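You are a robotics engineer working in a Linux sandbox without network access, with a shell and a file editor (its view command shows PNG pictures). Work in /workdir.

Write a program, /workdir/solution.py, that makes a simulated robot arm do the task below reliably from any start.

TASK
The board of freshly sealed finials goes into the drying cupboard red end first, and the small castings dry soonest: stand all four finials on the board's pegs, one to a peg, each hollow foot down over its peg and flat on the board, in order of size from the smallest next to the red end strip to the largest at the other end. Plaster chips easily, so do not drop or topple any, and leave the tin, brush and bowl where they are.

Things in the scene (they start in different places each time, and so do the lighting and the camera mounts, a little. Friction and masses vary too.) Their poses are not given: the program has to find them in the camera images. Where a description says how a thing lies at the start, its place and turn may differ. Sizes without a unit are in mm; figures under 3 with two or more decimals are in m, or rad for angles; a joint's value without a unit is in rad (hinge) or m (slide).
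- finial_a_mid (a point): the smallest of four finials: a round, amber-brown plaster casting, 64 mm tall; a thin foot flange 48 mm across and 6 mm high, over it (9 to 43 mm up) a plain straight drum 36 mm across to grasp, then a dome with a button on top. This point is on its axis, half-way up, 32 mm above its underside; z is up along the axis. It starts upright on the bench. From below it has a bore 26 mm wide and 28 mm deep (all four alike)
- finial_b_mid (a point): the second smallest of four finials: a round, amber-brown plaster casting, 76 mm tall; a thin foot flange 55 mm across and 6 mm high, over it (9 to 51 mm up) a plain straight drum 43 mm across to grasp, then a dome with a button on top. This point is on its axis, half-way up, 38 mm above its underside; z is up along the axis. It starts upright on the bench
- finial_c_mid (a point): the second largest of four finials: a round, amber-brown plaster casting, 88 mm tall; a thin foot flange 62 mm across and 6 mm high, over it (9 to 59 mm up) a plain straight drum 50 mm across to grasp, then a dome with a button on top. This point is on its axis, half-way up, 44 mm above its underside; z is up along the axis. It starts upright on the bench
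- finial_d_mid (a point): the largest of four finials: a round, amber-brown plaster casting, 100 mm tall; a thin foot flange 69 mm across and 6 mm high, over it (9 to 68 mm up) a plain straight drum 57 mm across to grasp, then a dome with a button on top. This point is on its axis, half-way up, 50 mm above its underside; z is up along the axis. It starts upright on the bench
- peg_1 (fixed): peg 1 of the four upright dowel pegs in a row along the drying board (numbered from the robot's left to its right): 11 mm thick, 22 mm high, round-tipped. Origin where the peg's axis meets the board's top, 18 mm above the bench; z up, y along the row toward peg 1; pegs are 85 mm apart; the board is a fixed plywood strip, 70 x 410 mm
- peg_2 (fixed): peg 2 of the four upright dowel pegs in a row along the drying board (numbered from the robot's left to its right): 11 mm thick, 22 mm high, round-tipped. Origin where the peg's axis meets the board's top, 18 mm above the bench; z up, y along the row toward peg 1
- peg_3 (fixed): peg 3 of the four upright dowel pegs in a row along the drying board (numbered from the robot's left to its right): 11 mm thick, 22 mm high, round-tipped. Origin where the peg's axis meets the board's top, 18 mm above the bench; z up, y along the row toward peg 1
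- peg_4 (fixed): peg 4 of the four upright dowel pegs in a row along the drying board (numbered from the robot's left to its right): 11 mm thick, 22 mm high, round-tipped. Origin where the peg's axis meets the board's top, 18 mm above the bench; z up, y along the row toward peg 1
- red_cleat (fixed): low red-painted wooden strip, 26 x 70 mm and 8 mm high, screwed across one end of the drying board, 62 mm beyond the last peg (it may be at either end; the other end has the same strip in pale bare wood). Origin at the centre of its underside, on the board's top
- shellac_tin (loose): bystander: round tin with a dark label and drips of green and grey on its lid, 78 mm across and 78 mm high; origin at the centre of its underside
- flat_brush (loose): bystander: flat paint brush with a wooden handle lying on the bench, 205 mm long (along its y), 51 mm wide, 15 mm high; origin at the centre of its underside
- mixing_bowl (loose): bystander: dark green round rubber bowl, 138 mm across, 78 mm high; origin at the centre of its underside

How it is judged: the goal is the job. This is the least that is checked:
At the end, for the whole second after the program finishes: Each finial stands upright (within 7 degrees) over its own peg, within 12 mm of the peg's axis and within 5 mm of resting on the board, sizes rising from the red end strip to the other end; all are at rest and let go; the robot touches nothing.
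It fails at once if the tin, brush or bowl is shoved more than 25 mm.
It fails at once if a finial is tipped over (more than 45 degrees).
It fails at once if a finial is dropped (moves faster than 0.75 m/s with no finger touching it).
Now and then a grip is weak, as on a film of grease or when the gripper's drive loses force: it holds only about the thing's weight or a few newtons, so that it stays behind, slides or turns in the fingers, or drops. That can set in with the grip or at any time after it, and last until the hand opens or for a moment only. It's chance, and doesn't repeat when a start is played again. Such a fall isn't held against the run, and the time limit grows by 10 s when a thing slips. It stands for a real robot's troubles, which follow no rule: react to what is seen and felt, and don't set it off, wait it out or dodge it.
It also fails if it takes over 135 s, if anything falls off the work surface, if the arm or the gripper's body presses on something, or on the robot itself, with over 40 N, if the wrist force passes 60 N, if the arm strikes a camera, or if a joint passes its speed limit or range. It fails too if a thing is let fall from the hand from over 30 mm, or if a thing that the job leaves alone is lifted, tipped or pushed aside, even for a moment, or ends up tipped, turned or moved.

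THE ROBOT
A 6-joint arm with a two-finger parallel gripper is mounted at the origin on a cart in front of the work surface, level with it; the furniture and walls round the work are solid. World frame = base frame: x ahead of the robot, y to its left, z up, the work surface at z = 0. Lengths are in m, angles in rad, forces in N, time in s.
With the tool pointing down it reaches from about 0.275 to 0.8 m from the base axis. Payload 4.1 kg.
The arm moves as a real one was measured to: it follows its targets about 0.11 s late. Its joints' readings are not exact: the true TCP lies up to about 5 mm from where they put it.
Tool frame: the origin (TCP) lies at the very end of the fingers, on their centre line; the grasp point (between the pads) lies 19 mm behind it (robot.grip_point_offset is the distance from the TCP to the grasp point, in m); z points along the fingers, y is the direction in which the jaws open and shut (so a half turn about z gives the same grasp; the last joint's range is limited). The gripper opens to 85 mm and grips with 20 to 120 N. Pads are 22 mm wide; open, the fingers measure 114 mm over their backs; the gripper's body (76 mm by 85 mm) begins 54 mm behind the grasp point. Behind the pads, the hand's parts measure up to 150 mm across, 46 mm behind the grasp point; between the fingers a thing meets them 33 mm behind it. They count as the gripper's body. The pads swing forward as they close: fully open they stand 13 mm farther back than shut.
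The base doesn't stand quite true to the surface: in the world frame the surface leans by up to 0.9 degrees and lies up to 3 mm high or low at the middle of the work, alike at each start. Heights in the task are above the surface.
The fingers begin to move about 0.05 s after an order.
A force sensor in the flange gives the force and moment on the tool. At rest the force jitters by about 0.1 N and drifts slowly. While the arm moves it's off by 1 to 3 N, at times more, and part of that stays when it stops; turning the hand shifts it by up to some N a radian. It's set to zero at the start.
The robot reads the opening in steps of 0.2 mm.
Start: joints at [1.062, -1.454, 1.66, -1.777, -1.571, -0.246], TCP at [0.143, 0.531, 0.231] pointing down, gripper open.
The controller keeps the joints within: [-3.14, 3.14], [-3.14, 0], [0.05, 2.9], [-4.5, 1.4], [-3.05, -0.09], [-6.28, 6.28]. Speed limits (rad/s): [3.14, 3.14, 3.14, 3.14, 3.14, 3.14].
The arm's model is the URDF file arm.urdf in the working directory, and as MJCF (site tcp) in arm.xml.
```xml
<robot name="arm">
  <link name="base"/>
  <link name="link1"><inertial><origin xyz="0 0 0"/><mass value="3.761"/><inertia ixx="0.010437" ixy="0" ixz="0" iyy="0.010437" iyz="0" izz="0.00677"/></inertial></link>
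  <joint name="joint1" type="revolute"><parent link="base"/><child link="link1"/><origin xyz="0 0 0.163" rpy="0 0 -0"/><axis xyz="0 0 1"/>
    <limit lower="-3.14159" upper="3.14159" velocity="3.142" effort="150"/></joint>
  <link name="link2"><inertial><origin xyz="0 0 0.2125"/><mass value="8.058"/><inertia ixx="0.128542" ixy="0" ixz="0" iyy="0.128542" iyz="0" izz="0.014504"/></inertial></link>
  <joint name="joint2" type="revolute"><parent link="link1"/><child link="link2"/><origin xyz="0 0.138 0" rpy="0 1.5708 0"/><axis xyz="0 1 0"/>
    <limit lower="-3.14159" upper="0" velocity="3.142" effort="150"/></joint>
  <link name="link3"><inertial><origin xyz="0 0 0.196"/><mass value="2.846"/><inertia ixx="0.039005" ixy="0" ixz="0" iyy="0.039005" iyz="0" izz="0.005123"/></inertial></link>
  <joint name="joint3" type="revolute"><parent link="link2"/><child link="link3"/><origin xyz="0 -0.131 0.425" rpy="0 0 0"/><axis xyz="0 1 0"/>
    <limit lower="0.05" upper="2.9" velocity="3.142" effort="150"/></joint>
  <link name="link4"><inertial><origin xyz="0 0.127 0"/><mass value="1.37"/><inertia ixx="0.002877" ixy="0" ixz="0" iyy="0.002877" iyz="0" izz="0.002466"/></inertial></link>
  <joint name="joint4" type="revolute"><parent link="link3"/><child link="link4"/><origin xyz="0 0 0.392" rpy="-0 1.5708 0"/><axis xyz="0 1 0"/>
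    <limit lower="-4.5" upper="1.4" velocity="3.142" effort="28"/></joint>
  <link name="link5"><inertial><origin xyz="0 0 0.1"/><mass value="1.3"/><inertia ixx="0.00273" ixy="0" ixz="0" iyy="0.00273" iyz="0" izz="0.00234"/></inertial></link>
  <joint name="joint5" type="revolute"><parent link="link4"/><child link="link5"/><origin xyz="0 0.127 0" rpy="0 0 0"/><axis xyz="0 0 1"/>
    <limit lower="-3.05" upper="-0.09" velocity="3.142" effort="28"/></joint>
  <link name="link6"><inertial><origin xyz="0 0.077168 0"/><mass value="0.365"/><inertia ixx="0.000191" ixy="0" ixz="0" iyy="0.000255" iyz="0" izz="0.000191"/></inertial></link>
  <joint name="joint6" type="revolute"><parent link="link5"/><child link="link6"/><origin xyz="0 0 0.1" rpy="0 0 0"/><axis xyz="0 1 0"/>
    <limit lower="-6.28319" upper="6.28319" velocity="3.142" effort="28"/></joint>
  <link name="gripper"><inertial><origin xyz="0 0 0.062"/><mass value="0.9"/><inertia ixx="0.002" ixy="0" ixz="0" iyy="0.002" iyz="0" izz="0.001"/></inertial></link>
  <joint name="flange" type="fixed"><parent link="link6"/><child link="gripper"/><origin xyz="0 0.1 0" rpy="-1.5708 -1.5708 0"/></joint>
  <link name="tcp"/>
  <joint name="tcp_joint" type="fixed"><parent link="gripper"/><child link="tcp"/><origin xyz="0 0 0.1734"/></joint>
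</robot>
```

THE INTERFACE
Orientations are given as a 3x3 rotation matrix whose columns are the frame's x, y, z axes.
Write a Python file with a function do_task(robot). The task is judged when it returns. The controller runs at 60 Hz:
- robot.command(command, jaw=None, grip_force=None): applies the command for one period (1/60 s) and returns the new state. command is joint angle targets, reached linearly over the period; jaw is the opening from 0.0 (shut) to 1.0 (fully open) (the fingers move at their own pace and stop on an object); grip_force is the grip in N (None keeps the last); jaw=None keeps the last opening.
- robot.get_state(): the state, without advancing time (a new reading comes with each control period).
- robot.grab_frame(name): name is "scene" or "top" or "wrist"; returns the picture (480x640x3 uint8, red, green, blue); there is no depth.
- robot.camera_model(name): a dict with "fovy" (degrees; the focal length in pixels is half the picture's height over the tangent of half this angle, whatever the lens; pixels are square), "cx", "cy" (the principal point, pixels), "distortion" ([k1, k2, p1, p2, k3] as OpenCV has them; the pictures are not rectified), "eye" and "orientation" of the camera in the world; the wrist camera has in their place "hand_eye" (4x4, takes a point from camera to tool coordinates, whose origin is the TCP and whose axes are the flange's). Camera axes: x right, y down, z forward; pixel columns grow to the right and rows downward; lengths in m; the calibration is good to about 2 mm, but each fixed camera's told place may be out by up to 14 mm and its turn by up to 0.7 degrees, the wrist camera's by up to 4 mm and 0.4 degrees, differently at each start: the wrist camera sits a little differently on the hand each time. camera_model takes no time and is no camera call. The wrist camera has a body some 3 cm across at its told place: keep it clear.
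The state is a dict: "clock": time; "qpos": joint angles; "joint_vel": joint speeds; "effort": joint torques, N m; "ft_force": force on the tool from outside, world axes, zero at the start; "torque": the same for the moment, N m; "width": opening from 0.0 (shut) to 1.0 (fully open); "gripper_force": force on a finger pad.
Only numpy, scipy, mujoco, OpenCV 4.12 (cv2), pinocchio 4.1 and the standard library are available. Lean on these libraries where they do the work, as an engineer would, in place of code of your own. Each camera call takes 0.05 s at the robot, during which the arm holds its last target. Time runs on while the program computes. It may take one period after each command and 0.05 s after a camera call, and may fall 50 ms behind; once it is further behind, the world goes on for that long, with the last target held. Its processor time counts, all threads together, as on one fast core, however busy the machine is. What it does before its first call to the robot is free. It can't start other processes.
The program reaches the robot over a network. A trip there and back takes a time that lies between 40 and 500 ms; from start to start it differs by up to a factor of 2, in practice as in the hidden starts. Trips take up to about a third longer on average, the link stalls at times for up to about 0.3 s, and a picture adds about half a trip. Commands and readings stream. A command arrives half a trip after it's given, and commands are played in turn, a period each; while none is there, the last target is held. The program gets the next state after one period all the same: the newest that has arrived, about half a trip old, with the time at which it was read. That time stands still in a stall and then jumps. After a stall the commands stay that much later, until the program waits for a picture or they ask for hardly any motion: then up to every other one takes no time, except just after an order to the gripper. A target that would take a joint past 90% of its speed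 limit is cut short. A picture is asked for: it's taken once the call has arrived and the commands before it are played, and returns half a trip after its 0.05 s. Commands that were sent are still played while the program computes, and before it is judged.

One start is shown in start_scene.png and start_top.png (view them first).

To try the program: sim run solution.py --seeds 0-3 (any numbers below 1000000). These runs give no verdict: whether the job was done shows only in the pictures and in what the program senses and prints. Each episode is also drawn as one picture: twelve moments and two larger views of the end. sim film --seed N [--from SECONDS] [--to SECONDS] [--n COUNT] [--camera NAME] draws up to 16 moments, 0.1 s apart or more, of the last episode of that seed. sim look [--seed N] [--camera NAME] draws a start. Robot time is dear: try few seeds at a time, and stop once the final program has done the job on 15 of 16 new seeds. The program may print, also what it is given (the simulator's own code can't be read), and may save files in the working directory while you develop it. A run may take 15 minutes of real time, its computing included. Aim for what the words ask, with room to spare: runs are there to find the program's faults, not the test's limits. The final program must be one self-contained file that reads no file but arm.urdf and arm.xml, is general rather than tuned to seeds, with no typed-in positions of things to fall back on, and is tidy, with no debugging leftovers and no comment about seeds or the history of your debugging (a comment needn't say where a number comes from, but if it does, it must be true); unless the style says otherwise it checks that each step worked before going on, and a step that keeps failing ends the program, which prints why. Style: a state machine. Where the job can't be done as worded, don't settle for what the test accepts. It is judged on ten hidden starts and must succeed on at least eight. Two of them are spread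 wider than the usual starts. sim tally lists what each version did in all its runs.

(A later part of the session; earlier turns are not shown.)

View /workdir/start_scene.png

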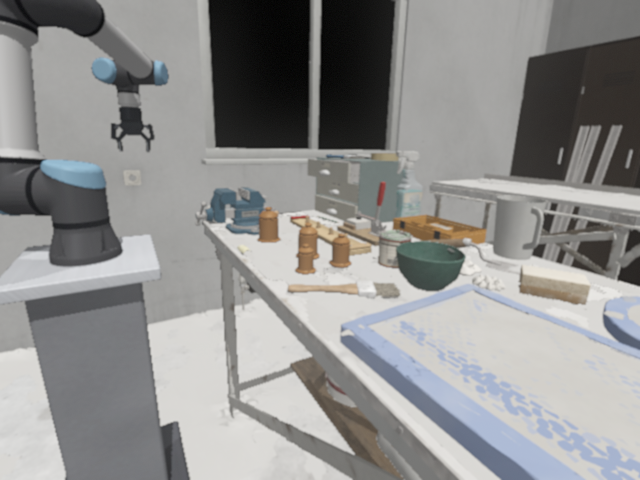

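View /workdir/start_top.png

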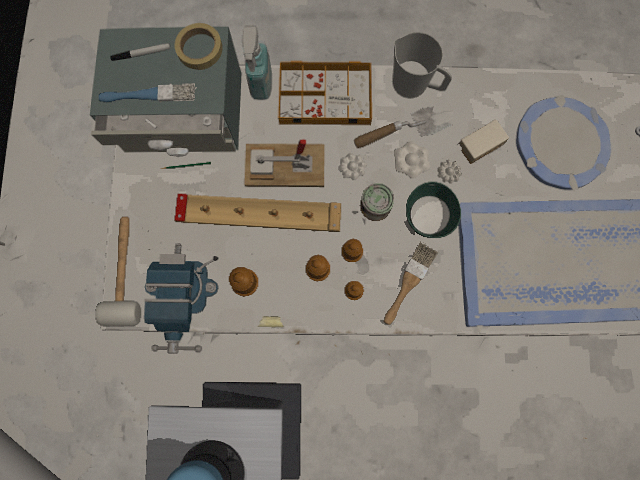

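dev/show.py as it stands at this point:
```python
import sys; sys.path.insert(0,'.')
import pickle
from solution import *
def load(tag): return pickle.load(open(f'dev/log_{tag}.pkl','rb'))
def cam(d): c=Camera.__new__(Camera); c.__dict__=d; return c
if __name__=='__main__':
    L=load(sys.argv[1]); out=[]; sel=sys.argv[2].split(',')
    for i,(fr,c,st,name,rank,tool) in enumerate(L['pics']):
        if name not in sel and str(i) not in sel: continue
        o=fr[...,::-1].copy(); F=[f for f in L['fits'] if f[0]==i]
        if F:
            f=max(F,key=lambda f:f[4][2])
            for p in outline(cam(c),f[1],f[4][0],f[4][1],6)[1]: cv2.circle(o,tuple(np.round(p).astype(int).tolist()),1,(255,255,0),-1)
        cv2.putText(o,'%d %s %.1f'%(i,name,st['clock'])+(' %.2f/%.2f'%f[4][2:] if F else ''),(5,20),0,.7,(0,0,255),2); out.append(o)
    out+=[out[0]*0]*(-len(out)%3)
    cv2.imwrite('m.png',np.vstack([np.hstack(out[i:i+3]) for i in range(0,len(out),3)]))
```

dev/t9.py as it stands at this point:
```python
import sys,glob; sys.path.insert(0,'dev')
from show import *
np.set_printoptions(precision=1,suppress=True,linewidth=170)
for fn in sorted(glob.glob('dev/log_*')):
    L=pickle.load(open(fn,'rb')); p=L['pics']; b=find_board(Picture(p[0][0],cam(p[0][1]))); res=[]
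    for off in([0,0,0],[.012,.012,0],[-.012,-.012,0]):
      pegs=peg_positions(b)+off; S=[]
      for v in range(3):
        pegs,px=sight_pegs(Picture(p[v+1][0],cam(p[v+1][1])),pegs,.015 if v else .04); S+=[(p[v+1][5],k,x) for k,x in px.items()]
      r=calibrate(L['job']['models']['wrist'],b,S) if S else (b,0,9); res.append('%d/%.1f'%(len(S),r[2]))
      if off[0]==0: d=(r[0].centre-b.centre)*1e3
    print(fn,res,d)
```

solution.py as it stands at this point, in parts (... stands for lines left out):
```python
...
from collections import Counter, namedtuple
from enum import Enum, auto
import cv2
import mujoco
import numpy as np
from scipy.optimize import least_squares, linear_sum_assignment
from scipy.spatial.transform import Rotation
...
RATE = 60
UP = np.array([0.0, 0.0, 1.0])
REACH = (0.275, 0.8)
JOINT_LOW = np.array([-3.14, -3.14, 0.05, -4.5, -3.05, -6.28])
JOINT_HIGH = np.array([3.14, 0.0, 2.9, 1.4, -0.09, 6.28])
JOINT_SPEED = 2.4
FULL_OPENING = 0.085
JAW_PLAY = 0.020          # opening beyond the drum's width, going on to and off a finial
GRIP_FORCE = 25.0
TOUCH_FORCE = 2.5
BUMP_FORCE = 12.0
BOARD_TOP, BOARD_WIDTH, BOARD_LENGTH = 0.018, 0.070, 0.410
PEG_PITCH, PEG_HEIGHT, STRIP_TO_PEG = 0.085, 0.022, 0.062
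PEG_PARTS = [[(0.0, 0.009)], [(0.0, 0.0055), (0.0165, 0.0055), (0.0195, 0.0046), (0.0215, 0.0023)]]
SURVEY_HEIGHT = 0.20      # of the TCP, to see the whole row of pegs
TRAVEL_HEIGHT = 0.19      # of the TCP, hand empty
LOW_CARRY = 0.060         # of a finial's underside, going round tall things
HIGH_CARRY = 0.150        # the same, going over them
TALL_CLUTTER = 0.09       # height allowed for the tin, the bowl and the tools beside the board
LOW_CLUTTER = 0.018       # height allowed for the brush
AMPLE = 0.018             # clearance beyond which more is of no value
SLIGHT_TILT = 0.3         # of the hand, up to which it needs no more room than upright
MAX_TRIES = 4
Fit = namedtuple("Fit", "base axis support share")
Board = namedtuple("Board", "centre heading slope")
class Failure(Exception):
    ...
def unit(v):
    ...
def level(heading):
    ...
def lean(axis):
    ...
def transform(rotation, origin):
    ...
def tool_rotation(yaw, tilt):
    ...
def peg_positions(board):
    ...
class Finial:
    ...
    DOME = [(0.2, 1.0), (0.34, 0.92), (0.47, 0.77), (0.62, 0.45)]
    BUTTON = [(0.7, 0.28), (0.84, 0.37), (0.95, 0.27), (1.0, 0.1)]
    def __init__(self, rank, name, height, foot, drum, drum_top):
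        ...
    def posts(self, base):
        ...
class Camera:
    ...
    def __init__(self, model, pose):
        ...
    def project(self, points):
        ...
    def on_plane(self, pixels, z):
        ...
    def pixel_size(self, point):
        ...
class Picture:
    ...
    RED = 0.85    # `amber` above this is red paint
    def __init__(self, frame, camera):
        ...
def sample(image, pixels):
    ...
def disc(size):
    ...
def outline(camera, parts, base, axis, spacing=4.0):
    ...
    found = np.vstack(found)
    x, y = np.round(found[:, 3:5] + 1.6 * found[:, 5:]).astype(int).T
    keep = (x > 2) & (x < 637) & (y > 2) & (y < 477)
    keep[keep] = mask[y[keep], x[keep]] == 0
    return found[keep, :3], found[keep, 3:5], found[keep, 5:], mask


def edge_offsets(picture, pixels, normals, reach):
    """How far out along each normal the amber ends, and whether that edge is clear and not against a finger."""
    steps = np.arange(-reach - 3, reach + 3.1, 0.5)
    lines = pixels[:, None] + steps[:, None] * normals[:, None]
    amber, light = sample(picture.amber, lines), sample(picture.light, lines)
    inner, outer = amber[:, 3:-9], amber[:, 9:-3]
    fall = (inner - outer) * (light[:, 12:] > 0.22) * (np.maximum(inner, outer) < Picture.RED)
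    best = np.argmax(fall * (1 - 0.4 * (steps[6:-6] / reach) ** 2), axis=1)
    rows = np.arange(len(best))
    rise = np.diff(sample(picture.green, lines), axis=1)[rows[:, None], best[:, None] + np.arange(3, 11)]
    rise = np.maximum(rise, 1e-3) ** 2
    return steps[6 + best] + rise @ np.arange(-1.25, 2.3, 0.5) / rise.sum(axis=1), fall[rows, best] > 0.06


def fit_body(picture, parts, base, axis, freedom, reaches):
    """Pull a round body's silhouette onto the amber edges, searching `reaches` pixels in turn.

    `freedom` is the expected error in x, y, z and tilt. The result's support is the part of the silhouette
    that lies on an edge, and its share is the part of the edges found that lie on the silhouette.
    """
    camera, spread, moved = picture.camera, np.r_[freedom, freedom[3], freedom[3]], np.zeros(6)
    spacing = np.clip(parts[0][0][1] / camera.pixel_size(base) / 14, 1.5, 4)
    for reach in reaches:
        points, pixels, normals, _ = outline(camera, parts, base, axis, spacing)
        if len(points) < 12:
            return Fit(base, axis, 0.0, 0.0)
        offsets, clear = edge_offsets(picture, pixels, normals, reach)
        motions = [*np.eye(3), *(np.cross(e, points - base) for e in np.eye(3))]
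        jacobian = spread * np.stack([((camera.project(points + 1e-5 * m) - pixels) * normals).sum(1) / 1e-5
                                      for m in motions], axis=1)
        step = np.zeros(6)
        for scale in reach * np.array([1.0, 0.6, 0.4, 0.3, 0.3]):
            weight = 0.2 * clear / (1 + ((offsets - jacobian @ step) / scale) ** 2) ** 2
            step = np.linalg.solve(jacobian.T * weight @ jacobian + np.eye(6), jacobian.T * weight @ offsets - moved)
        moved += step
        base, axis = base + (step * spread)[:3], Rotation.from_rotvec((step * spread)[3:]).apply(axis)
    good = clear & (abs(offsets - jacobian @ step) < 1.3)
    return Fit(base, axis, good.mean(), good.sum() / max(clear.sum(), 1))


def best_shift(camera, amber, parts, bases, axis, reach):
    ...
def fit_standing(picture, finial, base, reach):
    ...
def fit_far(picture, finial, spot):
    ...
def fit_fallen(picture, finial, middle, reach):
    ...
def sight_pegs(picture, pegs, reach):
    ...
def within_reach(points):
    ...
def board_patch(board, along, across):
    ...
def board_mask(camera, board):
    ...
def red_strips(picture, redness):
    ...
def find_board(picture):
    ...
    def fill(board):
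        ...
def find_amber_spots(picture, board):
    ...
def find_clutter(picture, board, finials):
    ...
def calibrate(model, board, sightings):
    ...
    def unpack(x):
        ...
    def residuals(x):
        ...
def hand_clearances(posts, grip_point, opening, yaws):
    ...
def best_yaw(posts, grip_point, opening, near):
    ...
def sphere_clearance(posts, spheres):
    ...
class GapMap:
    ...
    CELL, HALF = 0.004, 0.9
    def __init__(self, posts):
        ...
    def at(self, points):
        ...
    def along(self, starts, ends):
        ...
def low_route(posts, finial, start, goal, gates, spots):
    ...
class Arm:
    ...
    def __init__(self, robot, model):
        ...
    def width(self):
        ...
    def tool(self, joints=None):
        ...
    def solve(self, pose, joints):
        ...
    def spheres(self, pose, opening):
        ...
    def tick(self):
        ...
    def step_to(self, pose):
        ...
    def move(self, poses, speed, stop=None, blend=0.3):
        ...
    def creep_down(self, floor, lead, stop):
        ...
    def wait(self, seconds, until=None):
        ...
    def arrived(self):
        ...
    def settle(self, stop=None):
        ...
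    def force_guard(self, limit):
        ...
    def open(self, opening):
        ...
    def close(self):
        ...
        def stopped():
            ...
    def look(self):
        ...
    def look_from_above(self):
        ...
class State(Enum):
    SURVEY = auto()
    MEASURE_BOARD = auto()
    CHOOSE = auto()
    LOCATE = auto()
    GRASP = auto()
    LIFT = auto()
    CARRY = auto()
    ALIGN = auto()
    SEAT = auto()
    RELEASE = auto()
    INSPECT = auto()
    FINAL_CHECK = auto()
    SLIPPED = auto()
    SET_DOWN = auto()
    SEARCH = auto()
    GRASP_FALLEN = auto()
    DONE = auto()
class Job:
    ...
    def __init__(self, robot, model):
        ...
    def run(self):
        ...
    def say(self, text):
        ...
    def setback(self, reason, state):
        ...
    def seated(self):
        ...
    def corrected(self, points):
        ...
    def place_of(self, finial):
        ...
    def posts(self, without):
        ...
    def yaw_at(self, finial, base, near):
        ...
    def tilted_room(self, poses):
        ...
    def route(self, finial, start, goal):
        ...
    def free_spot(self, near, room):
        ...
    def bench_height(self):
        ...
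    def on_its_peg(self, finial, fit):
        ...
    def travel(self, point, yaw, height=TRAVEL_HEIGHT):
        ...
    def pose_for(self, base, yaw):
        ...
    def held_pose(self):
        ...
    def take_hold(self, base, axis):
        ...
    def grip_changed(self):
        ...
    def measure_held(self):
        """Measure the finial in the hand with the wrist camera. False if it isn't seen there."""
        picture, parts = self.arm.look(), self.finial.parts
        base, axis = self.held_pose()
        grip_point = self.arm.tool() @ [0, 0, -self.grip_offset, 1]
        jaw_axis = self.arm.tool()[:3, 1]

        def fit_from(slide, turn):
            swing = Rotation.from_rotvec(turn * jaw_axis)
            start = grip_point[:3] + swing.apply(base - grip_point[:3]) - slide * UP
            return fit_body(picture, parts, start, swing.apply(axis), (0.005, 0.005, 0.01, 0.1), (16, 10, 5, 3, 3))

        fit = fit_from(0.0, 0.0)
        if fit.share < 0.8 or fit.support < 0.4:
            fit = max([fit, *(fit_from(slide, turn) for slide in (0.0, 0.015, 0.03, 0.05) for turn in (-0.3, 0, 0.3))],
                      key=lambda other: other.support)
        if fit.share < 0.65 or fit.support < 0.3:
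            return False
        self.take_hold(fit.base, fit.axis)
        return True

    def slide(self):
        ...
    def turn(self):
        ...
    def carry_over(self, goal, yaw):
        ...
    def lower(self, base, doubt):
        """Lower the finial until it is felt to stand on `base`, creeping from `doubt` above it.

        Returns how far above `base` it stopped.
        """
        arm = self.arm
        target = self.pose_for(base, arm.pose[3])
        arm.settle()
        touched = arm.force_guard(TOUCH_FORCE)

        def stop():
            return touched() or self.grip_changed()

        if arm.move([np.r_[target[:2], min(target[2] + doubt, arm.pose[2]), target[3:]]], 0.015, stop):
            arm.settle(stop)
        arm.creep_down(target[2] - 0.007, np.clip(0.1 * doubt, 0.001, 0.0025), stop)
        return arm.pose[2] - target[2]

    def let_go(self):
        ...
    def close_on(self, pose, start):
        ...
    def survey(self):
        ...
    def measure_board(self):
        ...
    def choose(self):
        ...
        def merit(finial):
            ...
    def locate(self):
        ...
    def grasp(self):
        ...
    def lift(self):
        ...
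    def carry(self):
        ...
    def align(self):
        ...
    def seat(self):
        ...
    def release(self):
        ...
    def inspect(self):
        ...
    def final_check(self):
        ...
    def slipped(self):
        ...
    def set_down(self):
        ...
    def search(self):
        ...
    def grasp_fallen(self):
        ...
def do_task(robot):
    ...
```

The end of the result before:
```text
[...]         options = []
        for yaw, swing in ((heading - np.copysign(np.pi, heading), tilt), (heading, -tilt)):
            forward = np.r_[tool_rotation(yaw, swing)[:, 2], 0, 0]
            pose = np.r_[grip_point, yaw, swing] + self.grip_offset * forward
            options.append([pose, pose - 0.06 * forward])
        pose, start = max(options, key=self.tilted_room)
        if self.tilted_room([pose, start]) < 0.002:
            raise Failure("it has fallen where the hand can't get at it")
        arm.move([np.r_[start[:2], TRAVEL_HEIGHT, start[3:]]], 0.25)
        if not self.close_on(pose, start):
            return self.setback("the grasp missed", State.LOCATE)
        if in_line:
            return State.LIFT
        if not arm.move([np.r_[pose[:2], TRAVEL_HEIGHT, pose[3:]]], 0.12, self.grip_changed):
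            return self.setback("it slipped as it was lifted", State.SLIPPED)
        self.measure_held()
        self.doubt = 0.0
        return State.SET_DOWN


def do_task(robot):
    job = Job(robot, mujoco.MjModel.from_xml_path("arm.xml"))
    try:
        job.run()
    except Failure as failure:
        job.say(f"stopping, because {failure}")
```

```bash
cd /workdir; python3 dev/show.py 288759 LIFT,ALIGN; python3 - <<'E'
import sys; sys.path.insert(0,'dev')
from show import *
L=load(288759); out=[]
for i,p in enumerate(L['pics']):
    if p[3] in('LIFT','ALIGN'):
        P=Picture(p[0],cam(p[1])); print(i,[(round(float(f[4][2]),2),round(float(f[4][3]),2)) for f in L['fits'] if f[0]==i])
        if len(out)<5: out.append(np.vstack([cv2.applyColorMap(np.clip(x[150:480,140:500],0,255).astype('u1'),cv2.COLORMAP_TURBO) for x in(P.amber*500,P.wood*250,P.green*250)]))
cv2.imwrite('m0.png',np.hstack(out))
E
```

View /workdir/m.png

View /workdir/m0.png

```text
5 [(0.46, 0.81)]
6 [(0.45, 0.77), (0.17, 0.69), (0.45, 0.77), (0.15, 0.55), (0.52, 0.89), (0.47, 0.8), (0.12, 0.56), (0.56, 0.96), (0.44, 0.89), (0.08, 0.36), (0.56, 0.96), (0.59, 0.93), (0.17, 0.47)]
9 [(0.65, 0.94)]
10 [(0.66, 0.93)]
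13 [(0.49, 0.68), (0.52, 0.71), (0.49, 0.68), (0.18, 0.59), (0.48, 0.68), (0.55, 0.88), (0.16, 0.61), (0.61, 0.95), (0.53, 0.88), (0.14, 0.68), (0.62, 0.96), (0.59, 0.91), (0.21, 0.91)]
16 [(0.54, 0.68), (0.57, 0.74), (0.54, 0.68), (0.2, 0.51), (0.56, 0.71), (0.59, 0.81), (0.4, 0.77), (0.63, 0.97), (0.55, 0.86), (0.16, 0.78), (0.63, 0.97), (0.59, 0.9), (0.21, 0.88)]
21 [(0.55, 0.69), (0.55, 0.69), (0.55, 0.69), (0.24, 0.59), (0.56, 0.71), (0.53, 0.68), (0.15, 0.5), (0.61, 0.97), (0.54, 0.83), (0.11, 0.63), (0.62, 0.95), (0.21, 0.79), (0.23, 0.97)]
```

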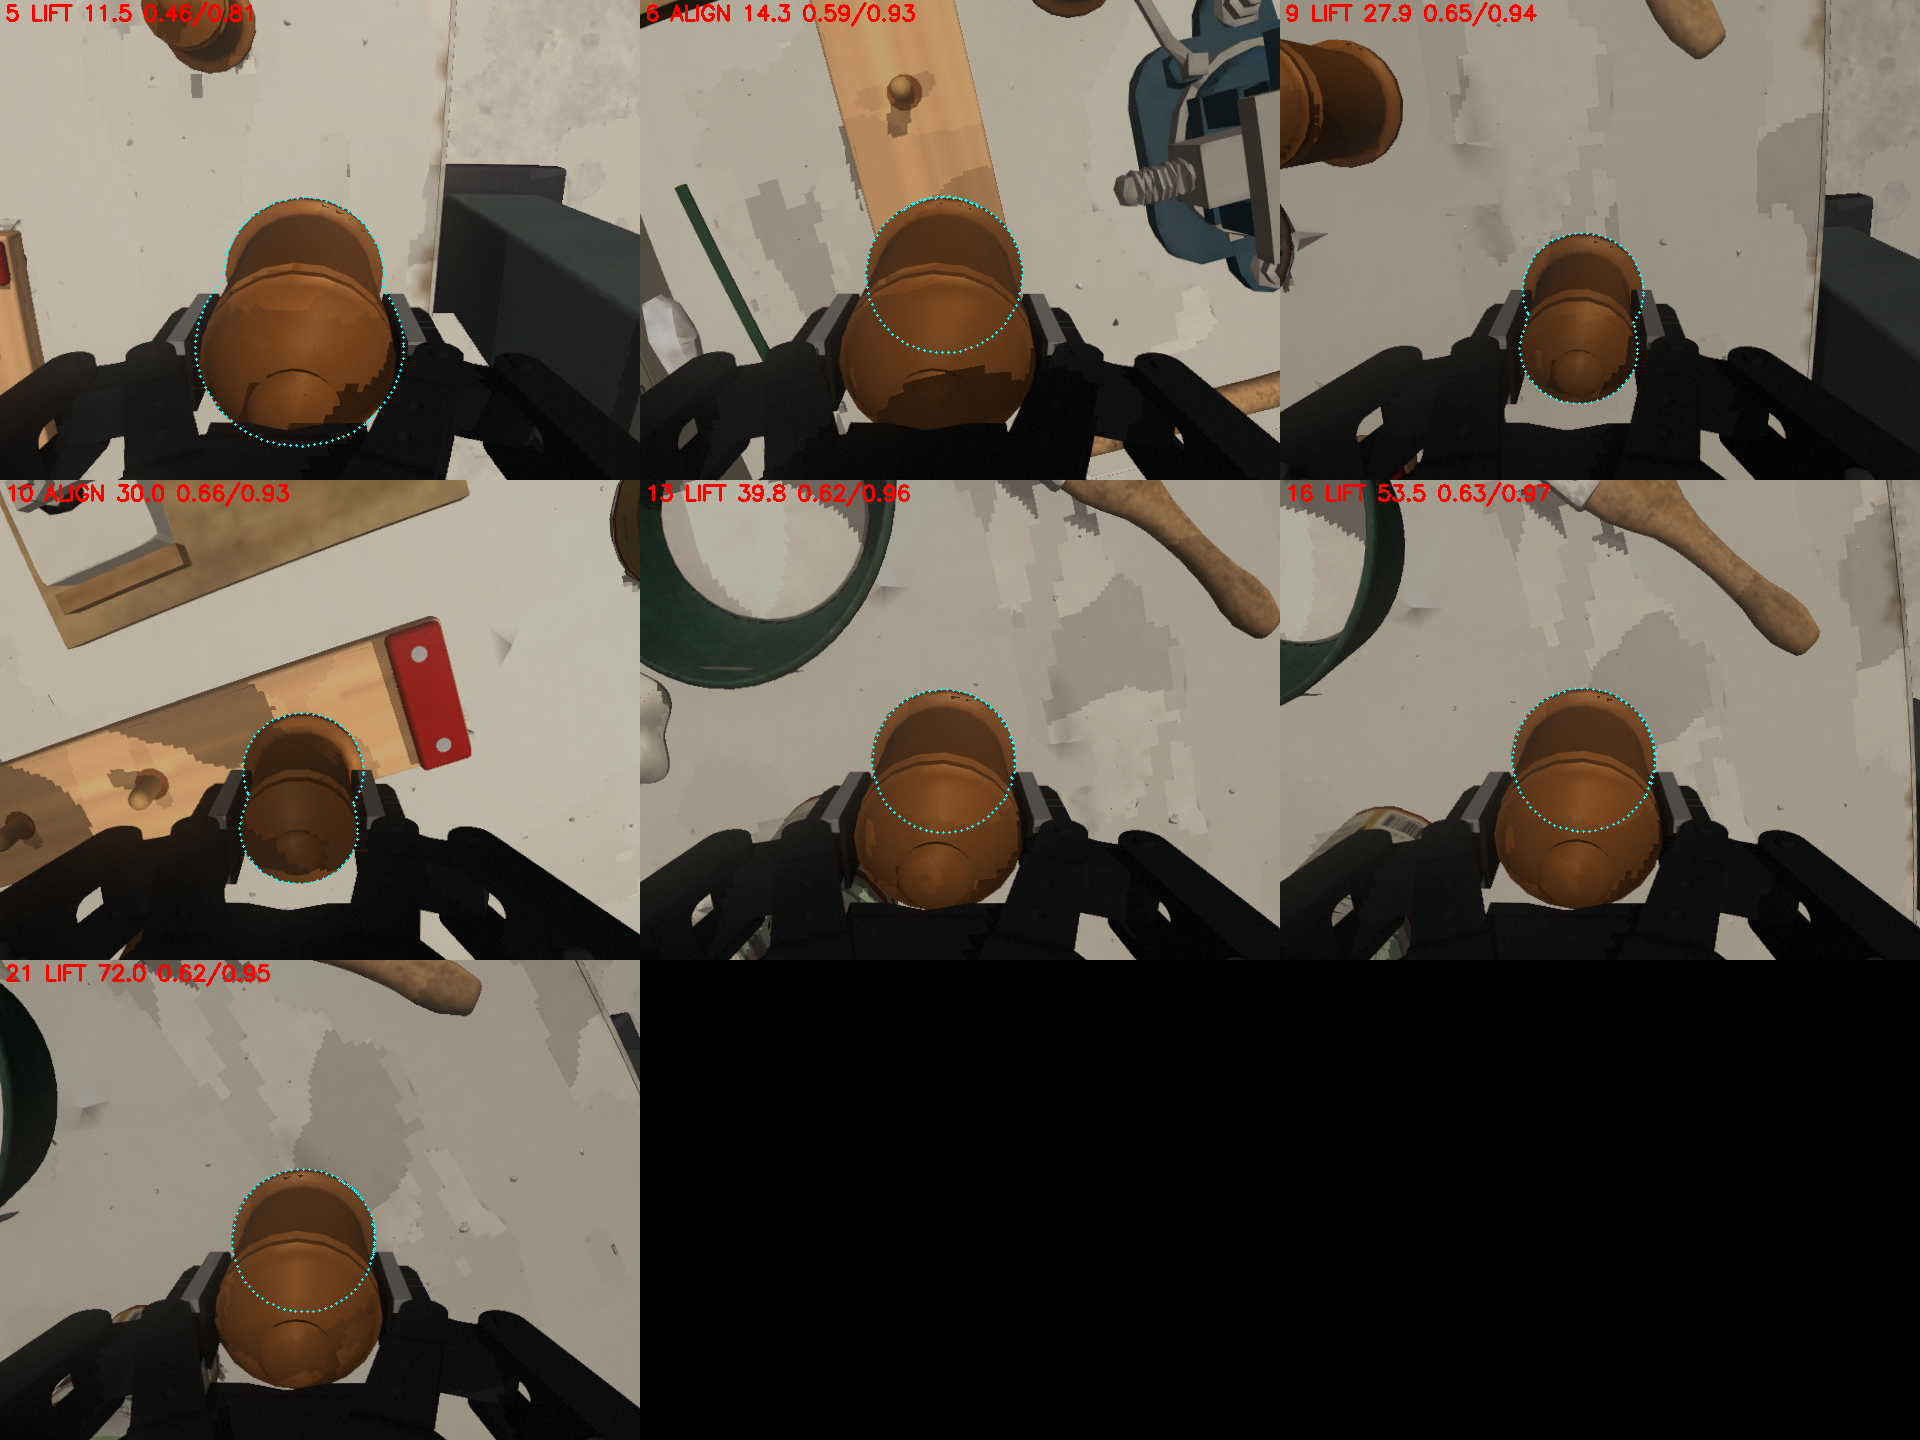

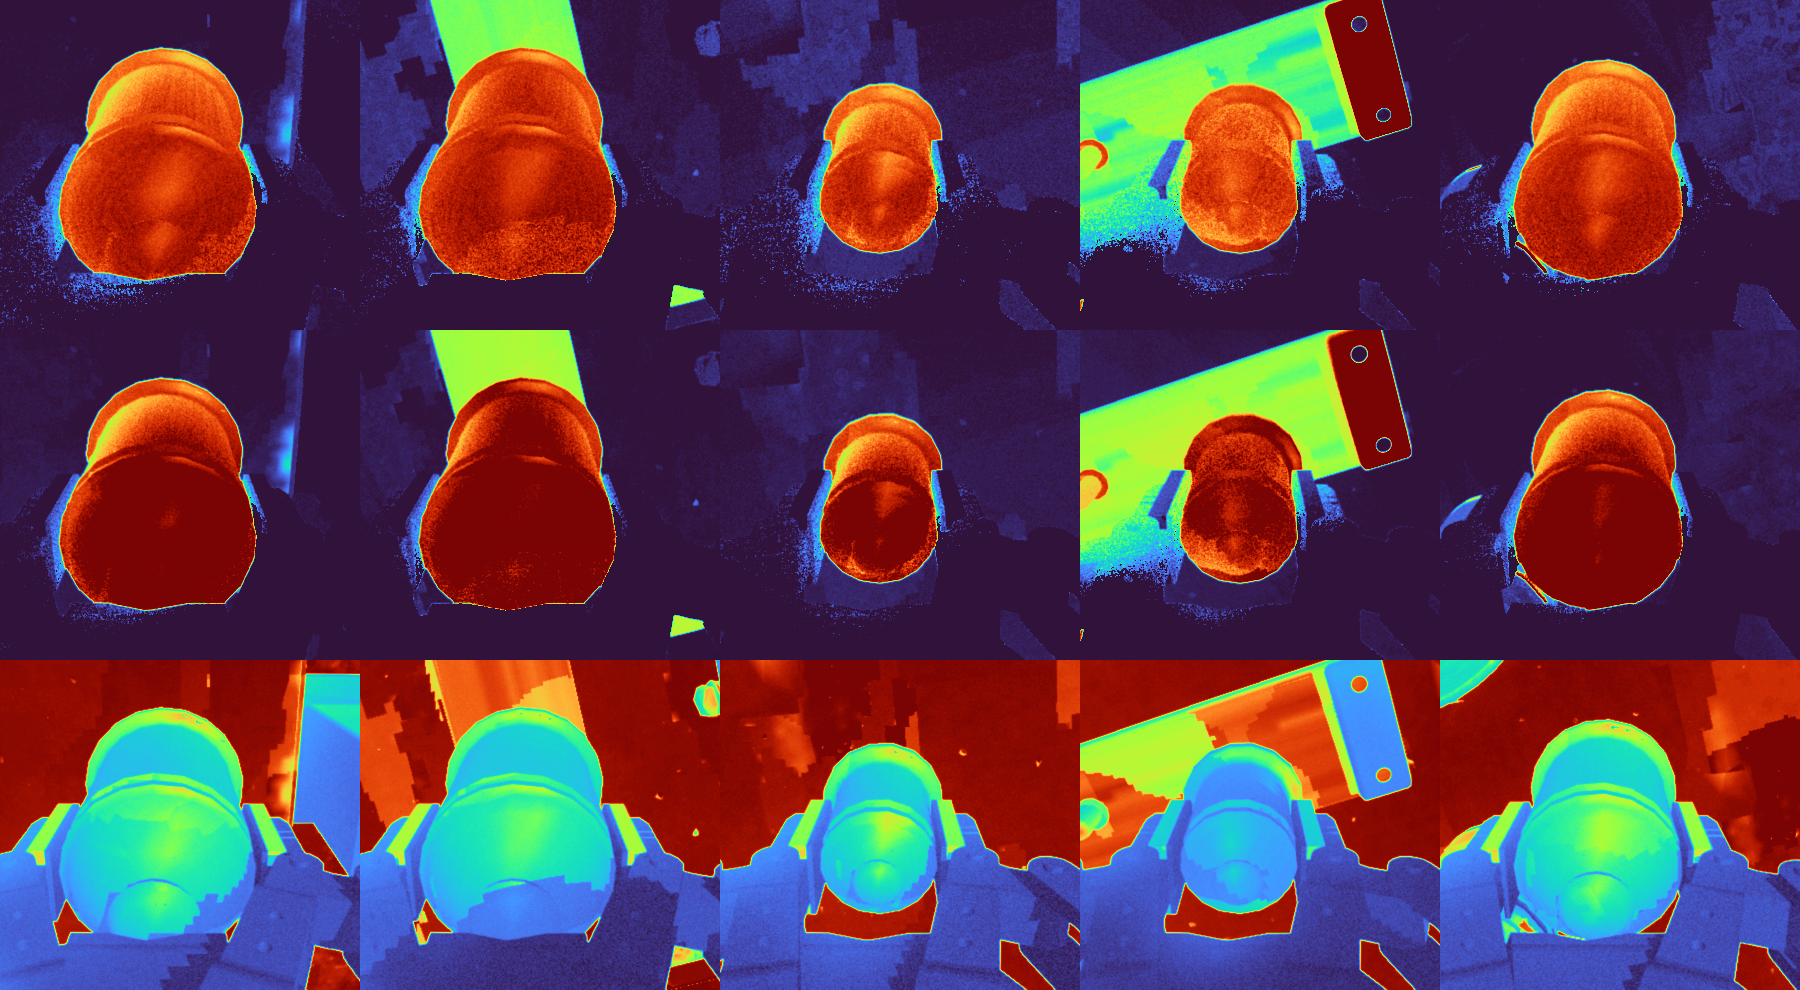

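```bash
cd /workdir; cp solution.py dev/old.py; python3 - <<'E'
s=open('solution.py').read()
def rep(a,b):
    global s
    assert s.count(a)==1,a
    s=s.replace(a,b)
def between(a,b,new):
    global s
    i=s.index(a); j=s.index(b,i); s=s[:i]+new+s[j:]
between("def edge_offsets(","def fit_body(",'''def edge_offsets(picture, pixels, normals, reach):
    """How far out along each normal the amber ends, and whether that edge is clear and not against a finger."""
    steps = np.arange(-reach - 3, reach + 3.1, 0.5)
    lines = pixels[:, None] + steps[:, None] * normals[:, None]
    amber, green = sample(picture.amber, lines), sample(picture.green, lines)
    inner, outer = amber[:, 3:-9], amber[:, 9:-3]
    fall = (inner - outer) * (np.maximum(inner, outer) < Picture.RED)
    best = np.argmax(fall * (1 - 0.4 * (steps[6:-6] / reach) ** 2), axis=1)
    rows = np.arange(len(best))
    change = np.diff(green, axis=1)[rows[:, None], best[:, None] + np.arange(3, 11)] ** 2 + 1e-6
    offsets = steps[6 + best] + change @ np.arange(-1.25, 2.3, 0.5) / change.sum(axis=1)
    return offsets, (fall[rows, best] > 0.06) & (green[rows, best + 12] > 0.26)


def spill(picture, parts, fit):
    """The part of a fitted silhouette beyond which the picture is still as amber as within it."""
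    _, pixels, normals, mask = outline(picture.camera, parts, fit.base, fit.axis)
    if len(pixels) == 0:
        return 1.0
    beyond = sample(picture.amber, pixels[:, None] + np.arange(4, 12)[:, None] * normals[:, None]).mean(axis=1)
    return np.mean(beyond > 0.8 * np.median(picture.amber[mask > 0]))


''')
between("        fit = fit_from(0.0, 0.0)","        self.take_hold(fit.base, fit.axis)\n        return True\n\n    def slide",'''        def merit(fit):
            return fit.support - spill(picture, parts, fit)

        fit = fit_from(0.0, 0.0)
        if fit.share < 0.85 or merit(fit) < 0.3:
            on_drum = self.arm.width > 2 * self.finial.radius - 0.0045
            slides = (0.0, 0.012) if on_drum else (0.0, 0.015, 0.03, 0.05)
            other = max((fit_from(slide, turn) for slide in slides for turn in (-0.3, 0, 0.3)), key=merit)
            if merit(other) > merit(fit) + 0.08:
                fit = other
        if fit.share < 0.65 or merit(fit) < 0.15:
            return False
''')
rep("arm.creep_down(target[2] - 0.007,","arm.creep_down(target[2] - 0.007 - max(self.slide(), 0) * (self.turn() < 2 * SLIGHT_TILT),")
open('solution.py','w').write(s)
E
cat > dev/t10.py <<'E'
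import sys,glob,pickle,importlib; sys.path[:0]=['.','dev']
import numpy as np, mujoco
S=importlib.import_module(sys.argv[1]); np.set_printoptions(precision=1,suppress=True,linewidth=190)
def cam(d): c=S.Camera.__new__(S.Camera); c.__dict__=d; return c
F=S.fit_body; rec=[]
def fb(*a): f=F(*a); rec.append(f); return f
S.fit_body=fb; all_=[]; ins=[]
for fn in sorted(glob.glob('dev/log_*')):
    L=pickle.load(open(fn,'rb'))
    class R:
        grip_point_offset=.0187
        def get_state(s): return L['pics'][0][2]
        def camera_model(s,n): return L['job']['models'][n]
    j=S.Job(R(),mujoco.MjModel.from_xml_path('arm.xml'))
    for i,(fr,c,st,name,rank,tool) in enumerate(L['pics']):
        if name in('INSPECT','LOCATE'):
            f0=[f for f in L['fits'] if f[0]==i][0]; f=S.fit_standing(S.Picture(fr,cam(c)),j.finials[rank],f0[2],.01); ins.append((name=='INSPECT',f.support,(f.base[2]-L['job']['pegs'][rank,2])*1e3))
        if name not in('LIFT','ALIGN','SLIPPED'): continue
        P=S.Picture(fr,cam(c)); j.arm.look=lambda:P; j.arm.state=st; j.finial=f=j.finials[rank]; j.held=(np.array([0,0,f.grip_height-.0187]),-S.UP); rec.clear()
        ok=j.measure_held(); b=j.held_pose()[0]; fit=min(rec,key=lambda r:np.linalg.norm(r.base-b))
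        sp=S.spill(P,f.parts,fit) if hasattr(S,'spill') else 0
        row=(j.slide()*1e3,np.degrees(j.turn()),fit.support*100,fit.share*100,sp*100)
        if not ok or len(rec)>1 or abs(row[0])>3.5 or row[1]>3.5: print(fn[8:14],i,name,rank,ok,len(rec),np.array(row),round(st['width']*85))
        else: all_.append(row)
print(len(all_),np.percentile(all_,[0,5,50,95,100],axis=0).T)
ins=np.array(ins); print('inspect',np.percentile(ins[ins[:,0]>0,1:]*[100,1],[0,5,50,95,100],axis=0).T,'locate',np.sort(ins[ins[:,0]==0,1])[:8]*100)
E
python3 dev/t10.py old; python3 dev/t10.py solution; python3 dev/t9.py; python3 dev/t5.py | grep -c FAIL; python3 dev/show.py 275707 ALIGN,SLIPPED
```

View /workdir/m.png

```text
275707 14 ALIGN 0 True 13 [ 2.2 22.4 53.5 92.2  0. ] 35
278482 5 LIFT 0 True 1 [ 11.2   1.5  71.4 100.    0. ] 34
278482 6 SLIPPED 0 True 1 [ 11.2   1.4  71.4 100.    0. ] 34
278482 12 LIFT 2 True 13 [-5.6 21.4 57.  96.8  0. ] 49
278482 13 SLIPPED 2 True 13 [-5.4 21.2 57.1 97.8  0. ] 49
278482 19 SLIPPED 1 True 13 [61.5  1.4 74.5 98.7  0. ] 0
278482 25 SLIPPED 3 True 1 [44.4  0.6 69.6 94.   0. ] 21
288759 5 LIFT 3 True 1 [-5.4  4.1 46.2 80.8  0. ] 56
288759 6 ALIGN 3 True 13 [35.6 19.4 57.7 90.1  0. ] 56
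288759 13 LIFT 2 True 13 [24.6 18.5 64.  97.8  0. ] 49
288759 14 SLIPPED 2 True 13 [24.6 18.4 63.  97.7  0. ] 49
288759 16 LIFT 2 True 13 [26.2 19.2 62.4 95.4  0. ] 49
288759 17 SLIPPED 2 True 13 [25.9 19.2 64.2 97.7  0. ] 49
288759 19 SLIPPED 2 True 13 [47.1  1.5 76.7 98.9  0. ] 18
288759 21 LIFT 2 True 13 [24.8 18.8 61.7 96.5  0. ] 49
290908 6 ALIGN 1 True 1 [ 3.7  0.7 69.3 99.   0. ] 42
290908 17 SLIPPED 2 True 13 [ 58.6   1.3  77.5 100.    0. ] 0
290980 5 LIFT 1 True 1 [ 4.   1.  68.3 97.9  0. ] 41
290980 10 ALIGN 3 True 1 [  3.6   0.5  66.5 100.    0. ] 55
290980 13 LIFT 2 True 1 [ 4.3  0.5 64.7 97.1  0. ] 48
290980 14 ALIGN 2 True 1 [ 4.1  1.  62.7 98.   0. ] 48
301611 18 ALIGN 3 True 13 [36.3 16.  61.7 97.8  0. ] 56
118 [[ -3.4  -1.3   0.1   2.4   3.5]
 [  0.1   0.3   0.8   2.    2.4]
 [ 43.1  48.2  62.9  70.9  75.7]
 [ 88.6  93.2  98.  100.  100. ]
 [  0.    0.    0.    0.    0. ]]
inspect [[ 80.2  85.6  96.2 100.  100. ]
 [ -2.7  -1.5   0.8   2.5   3.2]] locate [24.5 87.2 87.4 90.3 90.8 91.8 93.4 93.7]
278482 5 LIFT 0 True 1 [ 11.2   1.4  69.  100.    0. ] 34
278482 6 SLIPPED 0 True 1 [ 11.2   1.4  69.  100.    0. ] 34
278482 12 LIFT 2 True 7 [-5.5 21.4 55.8 98.9  0. ] 49
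278482 13 SLIPPED 2 True 7 [-5.5 21.4 55.8 98.9  0. ] 49
278482 19 SLIPPED 1 True 13 [61.5  1.4 74.8 98.7  0. ] 0
278482 25 SLIPPED 3 True 1 [44.4  0.6 68.9 93.9  0. ] 21
278759 18 ALIGN 3 True 1 [-3.7  0.5 40.  97.4  0. ] 56
288759 19 SLIPPED 2 True 13 [ 47.1   1.5  75.8 100.    0. ] 18
290908 6 ALIGN 1 True 1 [ 3.8  0.6 67.2 98.9  0. ] 42
290908 10 ALIGN 0 True 7 [ -1.1   1.6  43.5 100.   18.7] 35
290908 17 SLIPPED 2 True 13 [ 58.6   1.3  77.5 100.    0. ] 0
290980 5 LIFT 1 True 1 [ 3.8  1.1 68.1 97.9  0. ] 41
290980 10 ALIGN 3 True 1 [  3.6   0.5  63.1 100.    0. ] 55
290980 13 LIFT 2 True 1 [  4.2   0.5  64.1 100.    9.6] 48
290980 14 ALIGN 2 True 1 [ 4.1  1.  58.  96.8 12.1] 48
125 [[ -3.3  -1.1   0.    2.4   3.4]
 [  0.2   0.3   0.8   2.    2.5]
 [ 41.6  47.   61.1  69.4  75.6]
 [ 87.   93.9  98.8 100.  100. ]
 [  0.    0.    0.    8.7  13. ]]
inspect [[ 75.7  80.4  95.2 100.  100. ]
 [ -2.6  -1.4   0.8   2.5   3.2]] locate [18.8 87.2 87.4 90.3 90.8 91.8 93.4 93.7]
dev/log_263438.pkl ['12/0.2', '12/0.2', '12/0.2'] [14.7  1.7 -1.7]
dev/log_275707.pkl ['12/0.4', '12/0.5', '12/0.5'] [16.1  7.6 -3.2]
dev/log_275915.pkl ['12/0.3', '12/0.3', '12/0.3'] [ 2.9 14.5  0.1]
dev/log_277178.pkl ['12/0.4', '12/0.4', '12/0.4'] [-0.2  5.8  0.7]
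dev/log_278482.pkl ['12/0.1', '12/0.1', '12/0.1'] [ 2.8 -0.2 -2.5]
dev/log_278759.pkl ['12/0.3', '12/0.3', '12/0.3'] [ 8.6  3.6 -5.5]
dev/log_281301.pkl ['12/0.3', '12/0.3', '12/0.3'] [17.9 12.3 -1.6]
dev/log_282712.pkl ['12/0.4', '12/0.4', '12/0.4'] [-0.1  2.   3.3]
dev/log_288759.pkl ['12/0.2', '12/0.2', '12/0.2'] [  9.4 -20.4  -4. ]
dev/log_290908.pkl ['12/0.3', '12/0.3', '12/0.3'] [  4.8 -10.2  -4.5]
dev/log_290980.pkl ['12/0.2', '12/0.2', '12/0.2'] [-12.4  -5.9  -0.7]
dev/log_292803.pkl ['12/0.2', '12/0.2', '12/0.2'] [ 1.   5.4 -1.8]
dev/log_297768.pkl ['12/0.2', '12/0.2', '12/0.2'] [ 10.9 -15.   -1.6]
dev/log_299181.pkl ['12/0.3', '12/0.3', '12/0.3'] [ 0.3 -9.1 -1.8]
dev/log_301611.pkl ['12/0.4', '12/0.4', '12/0.4'] [10.  -3.7 -5.2]
dev/log_305313.pkl ['12/0.3', '12/0.3', '12/0.3'] [1.5 9.4 0.9]
0
```

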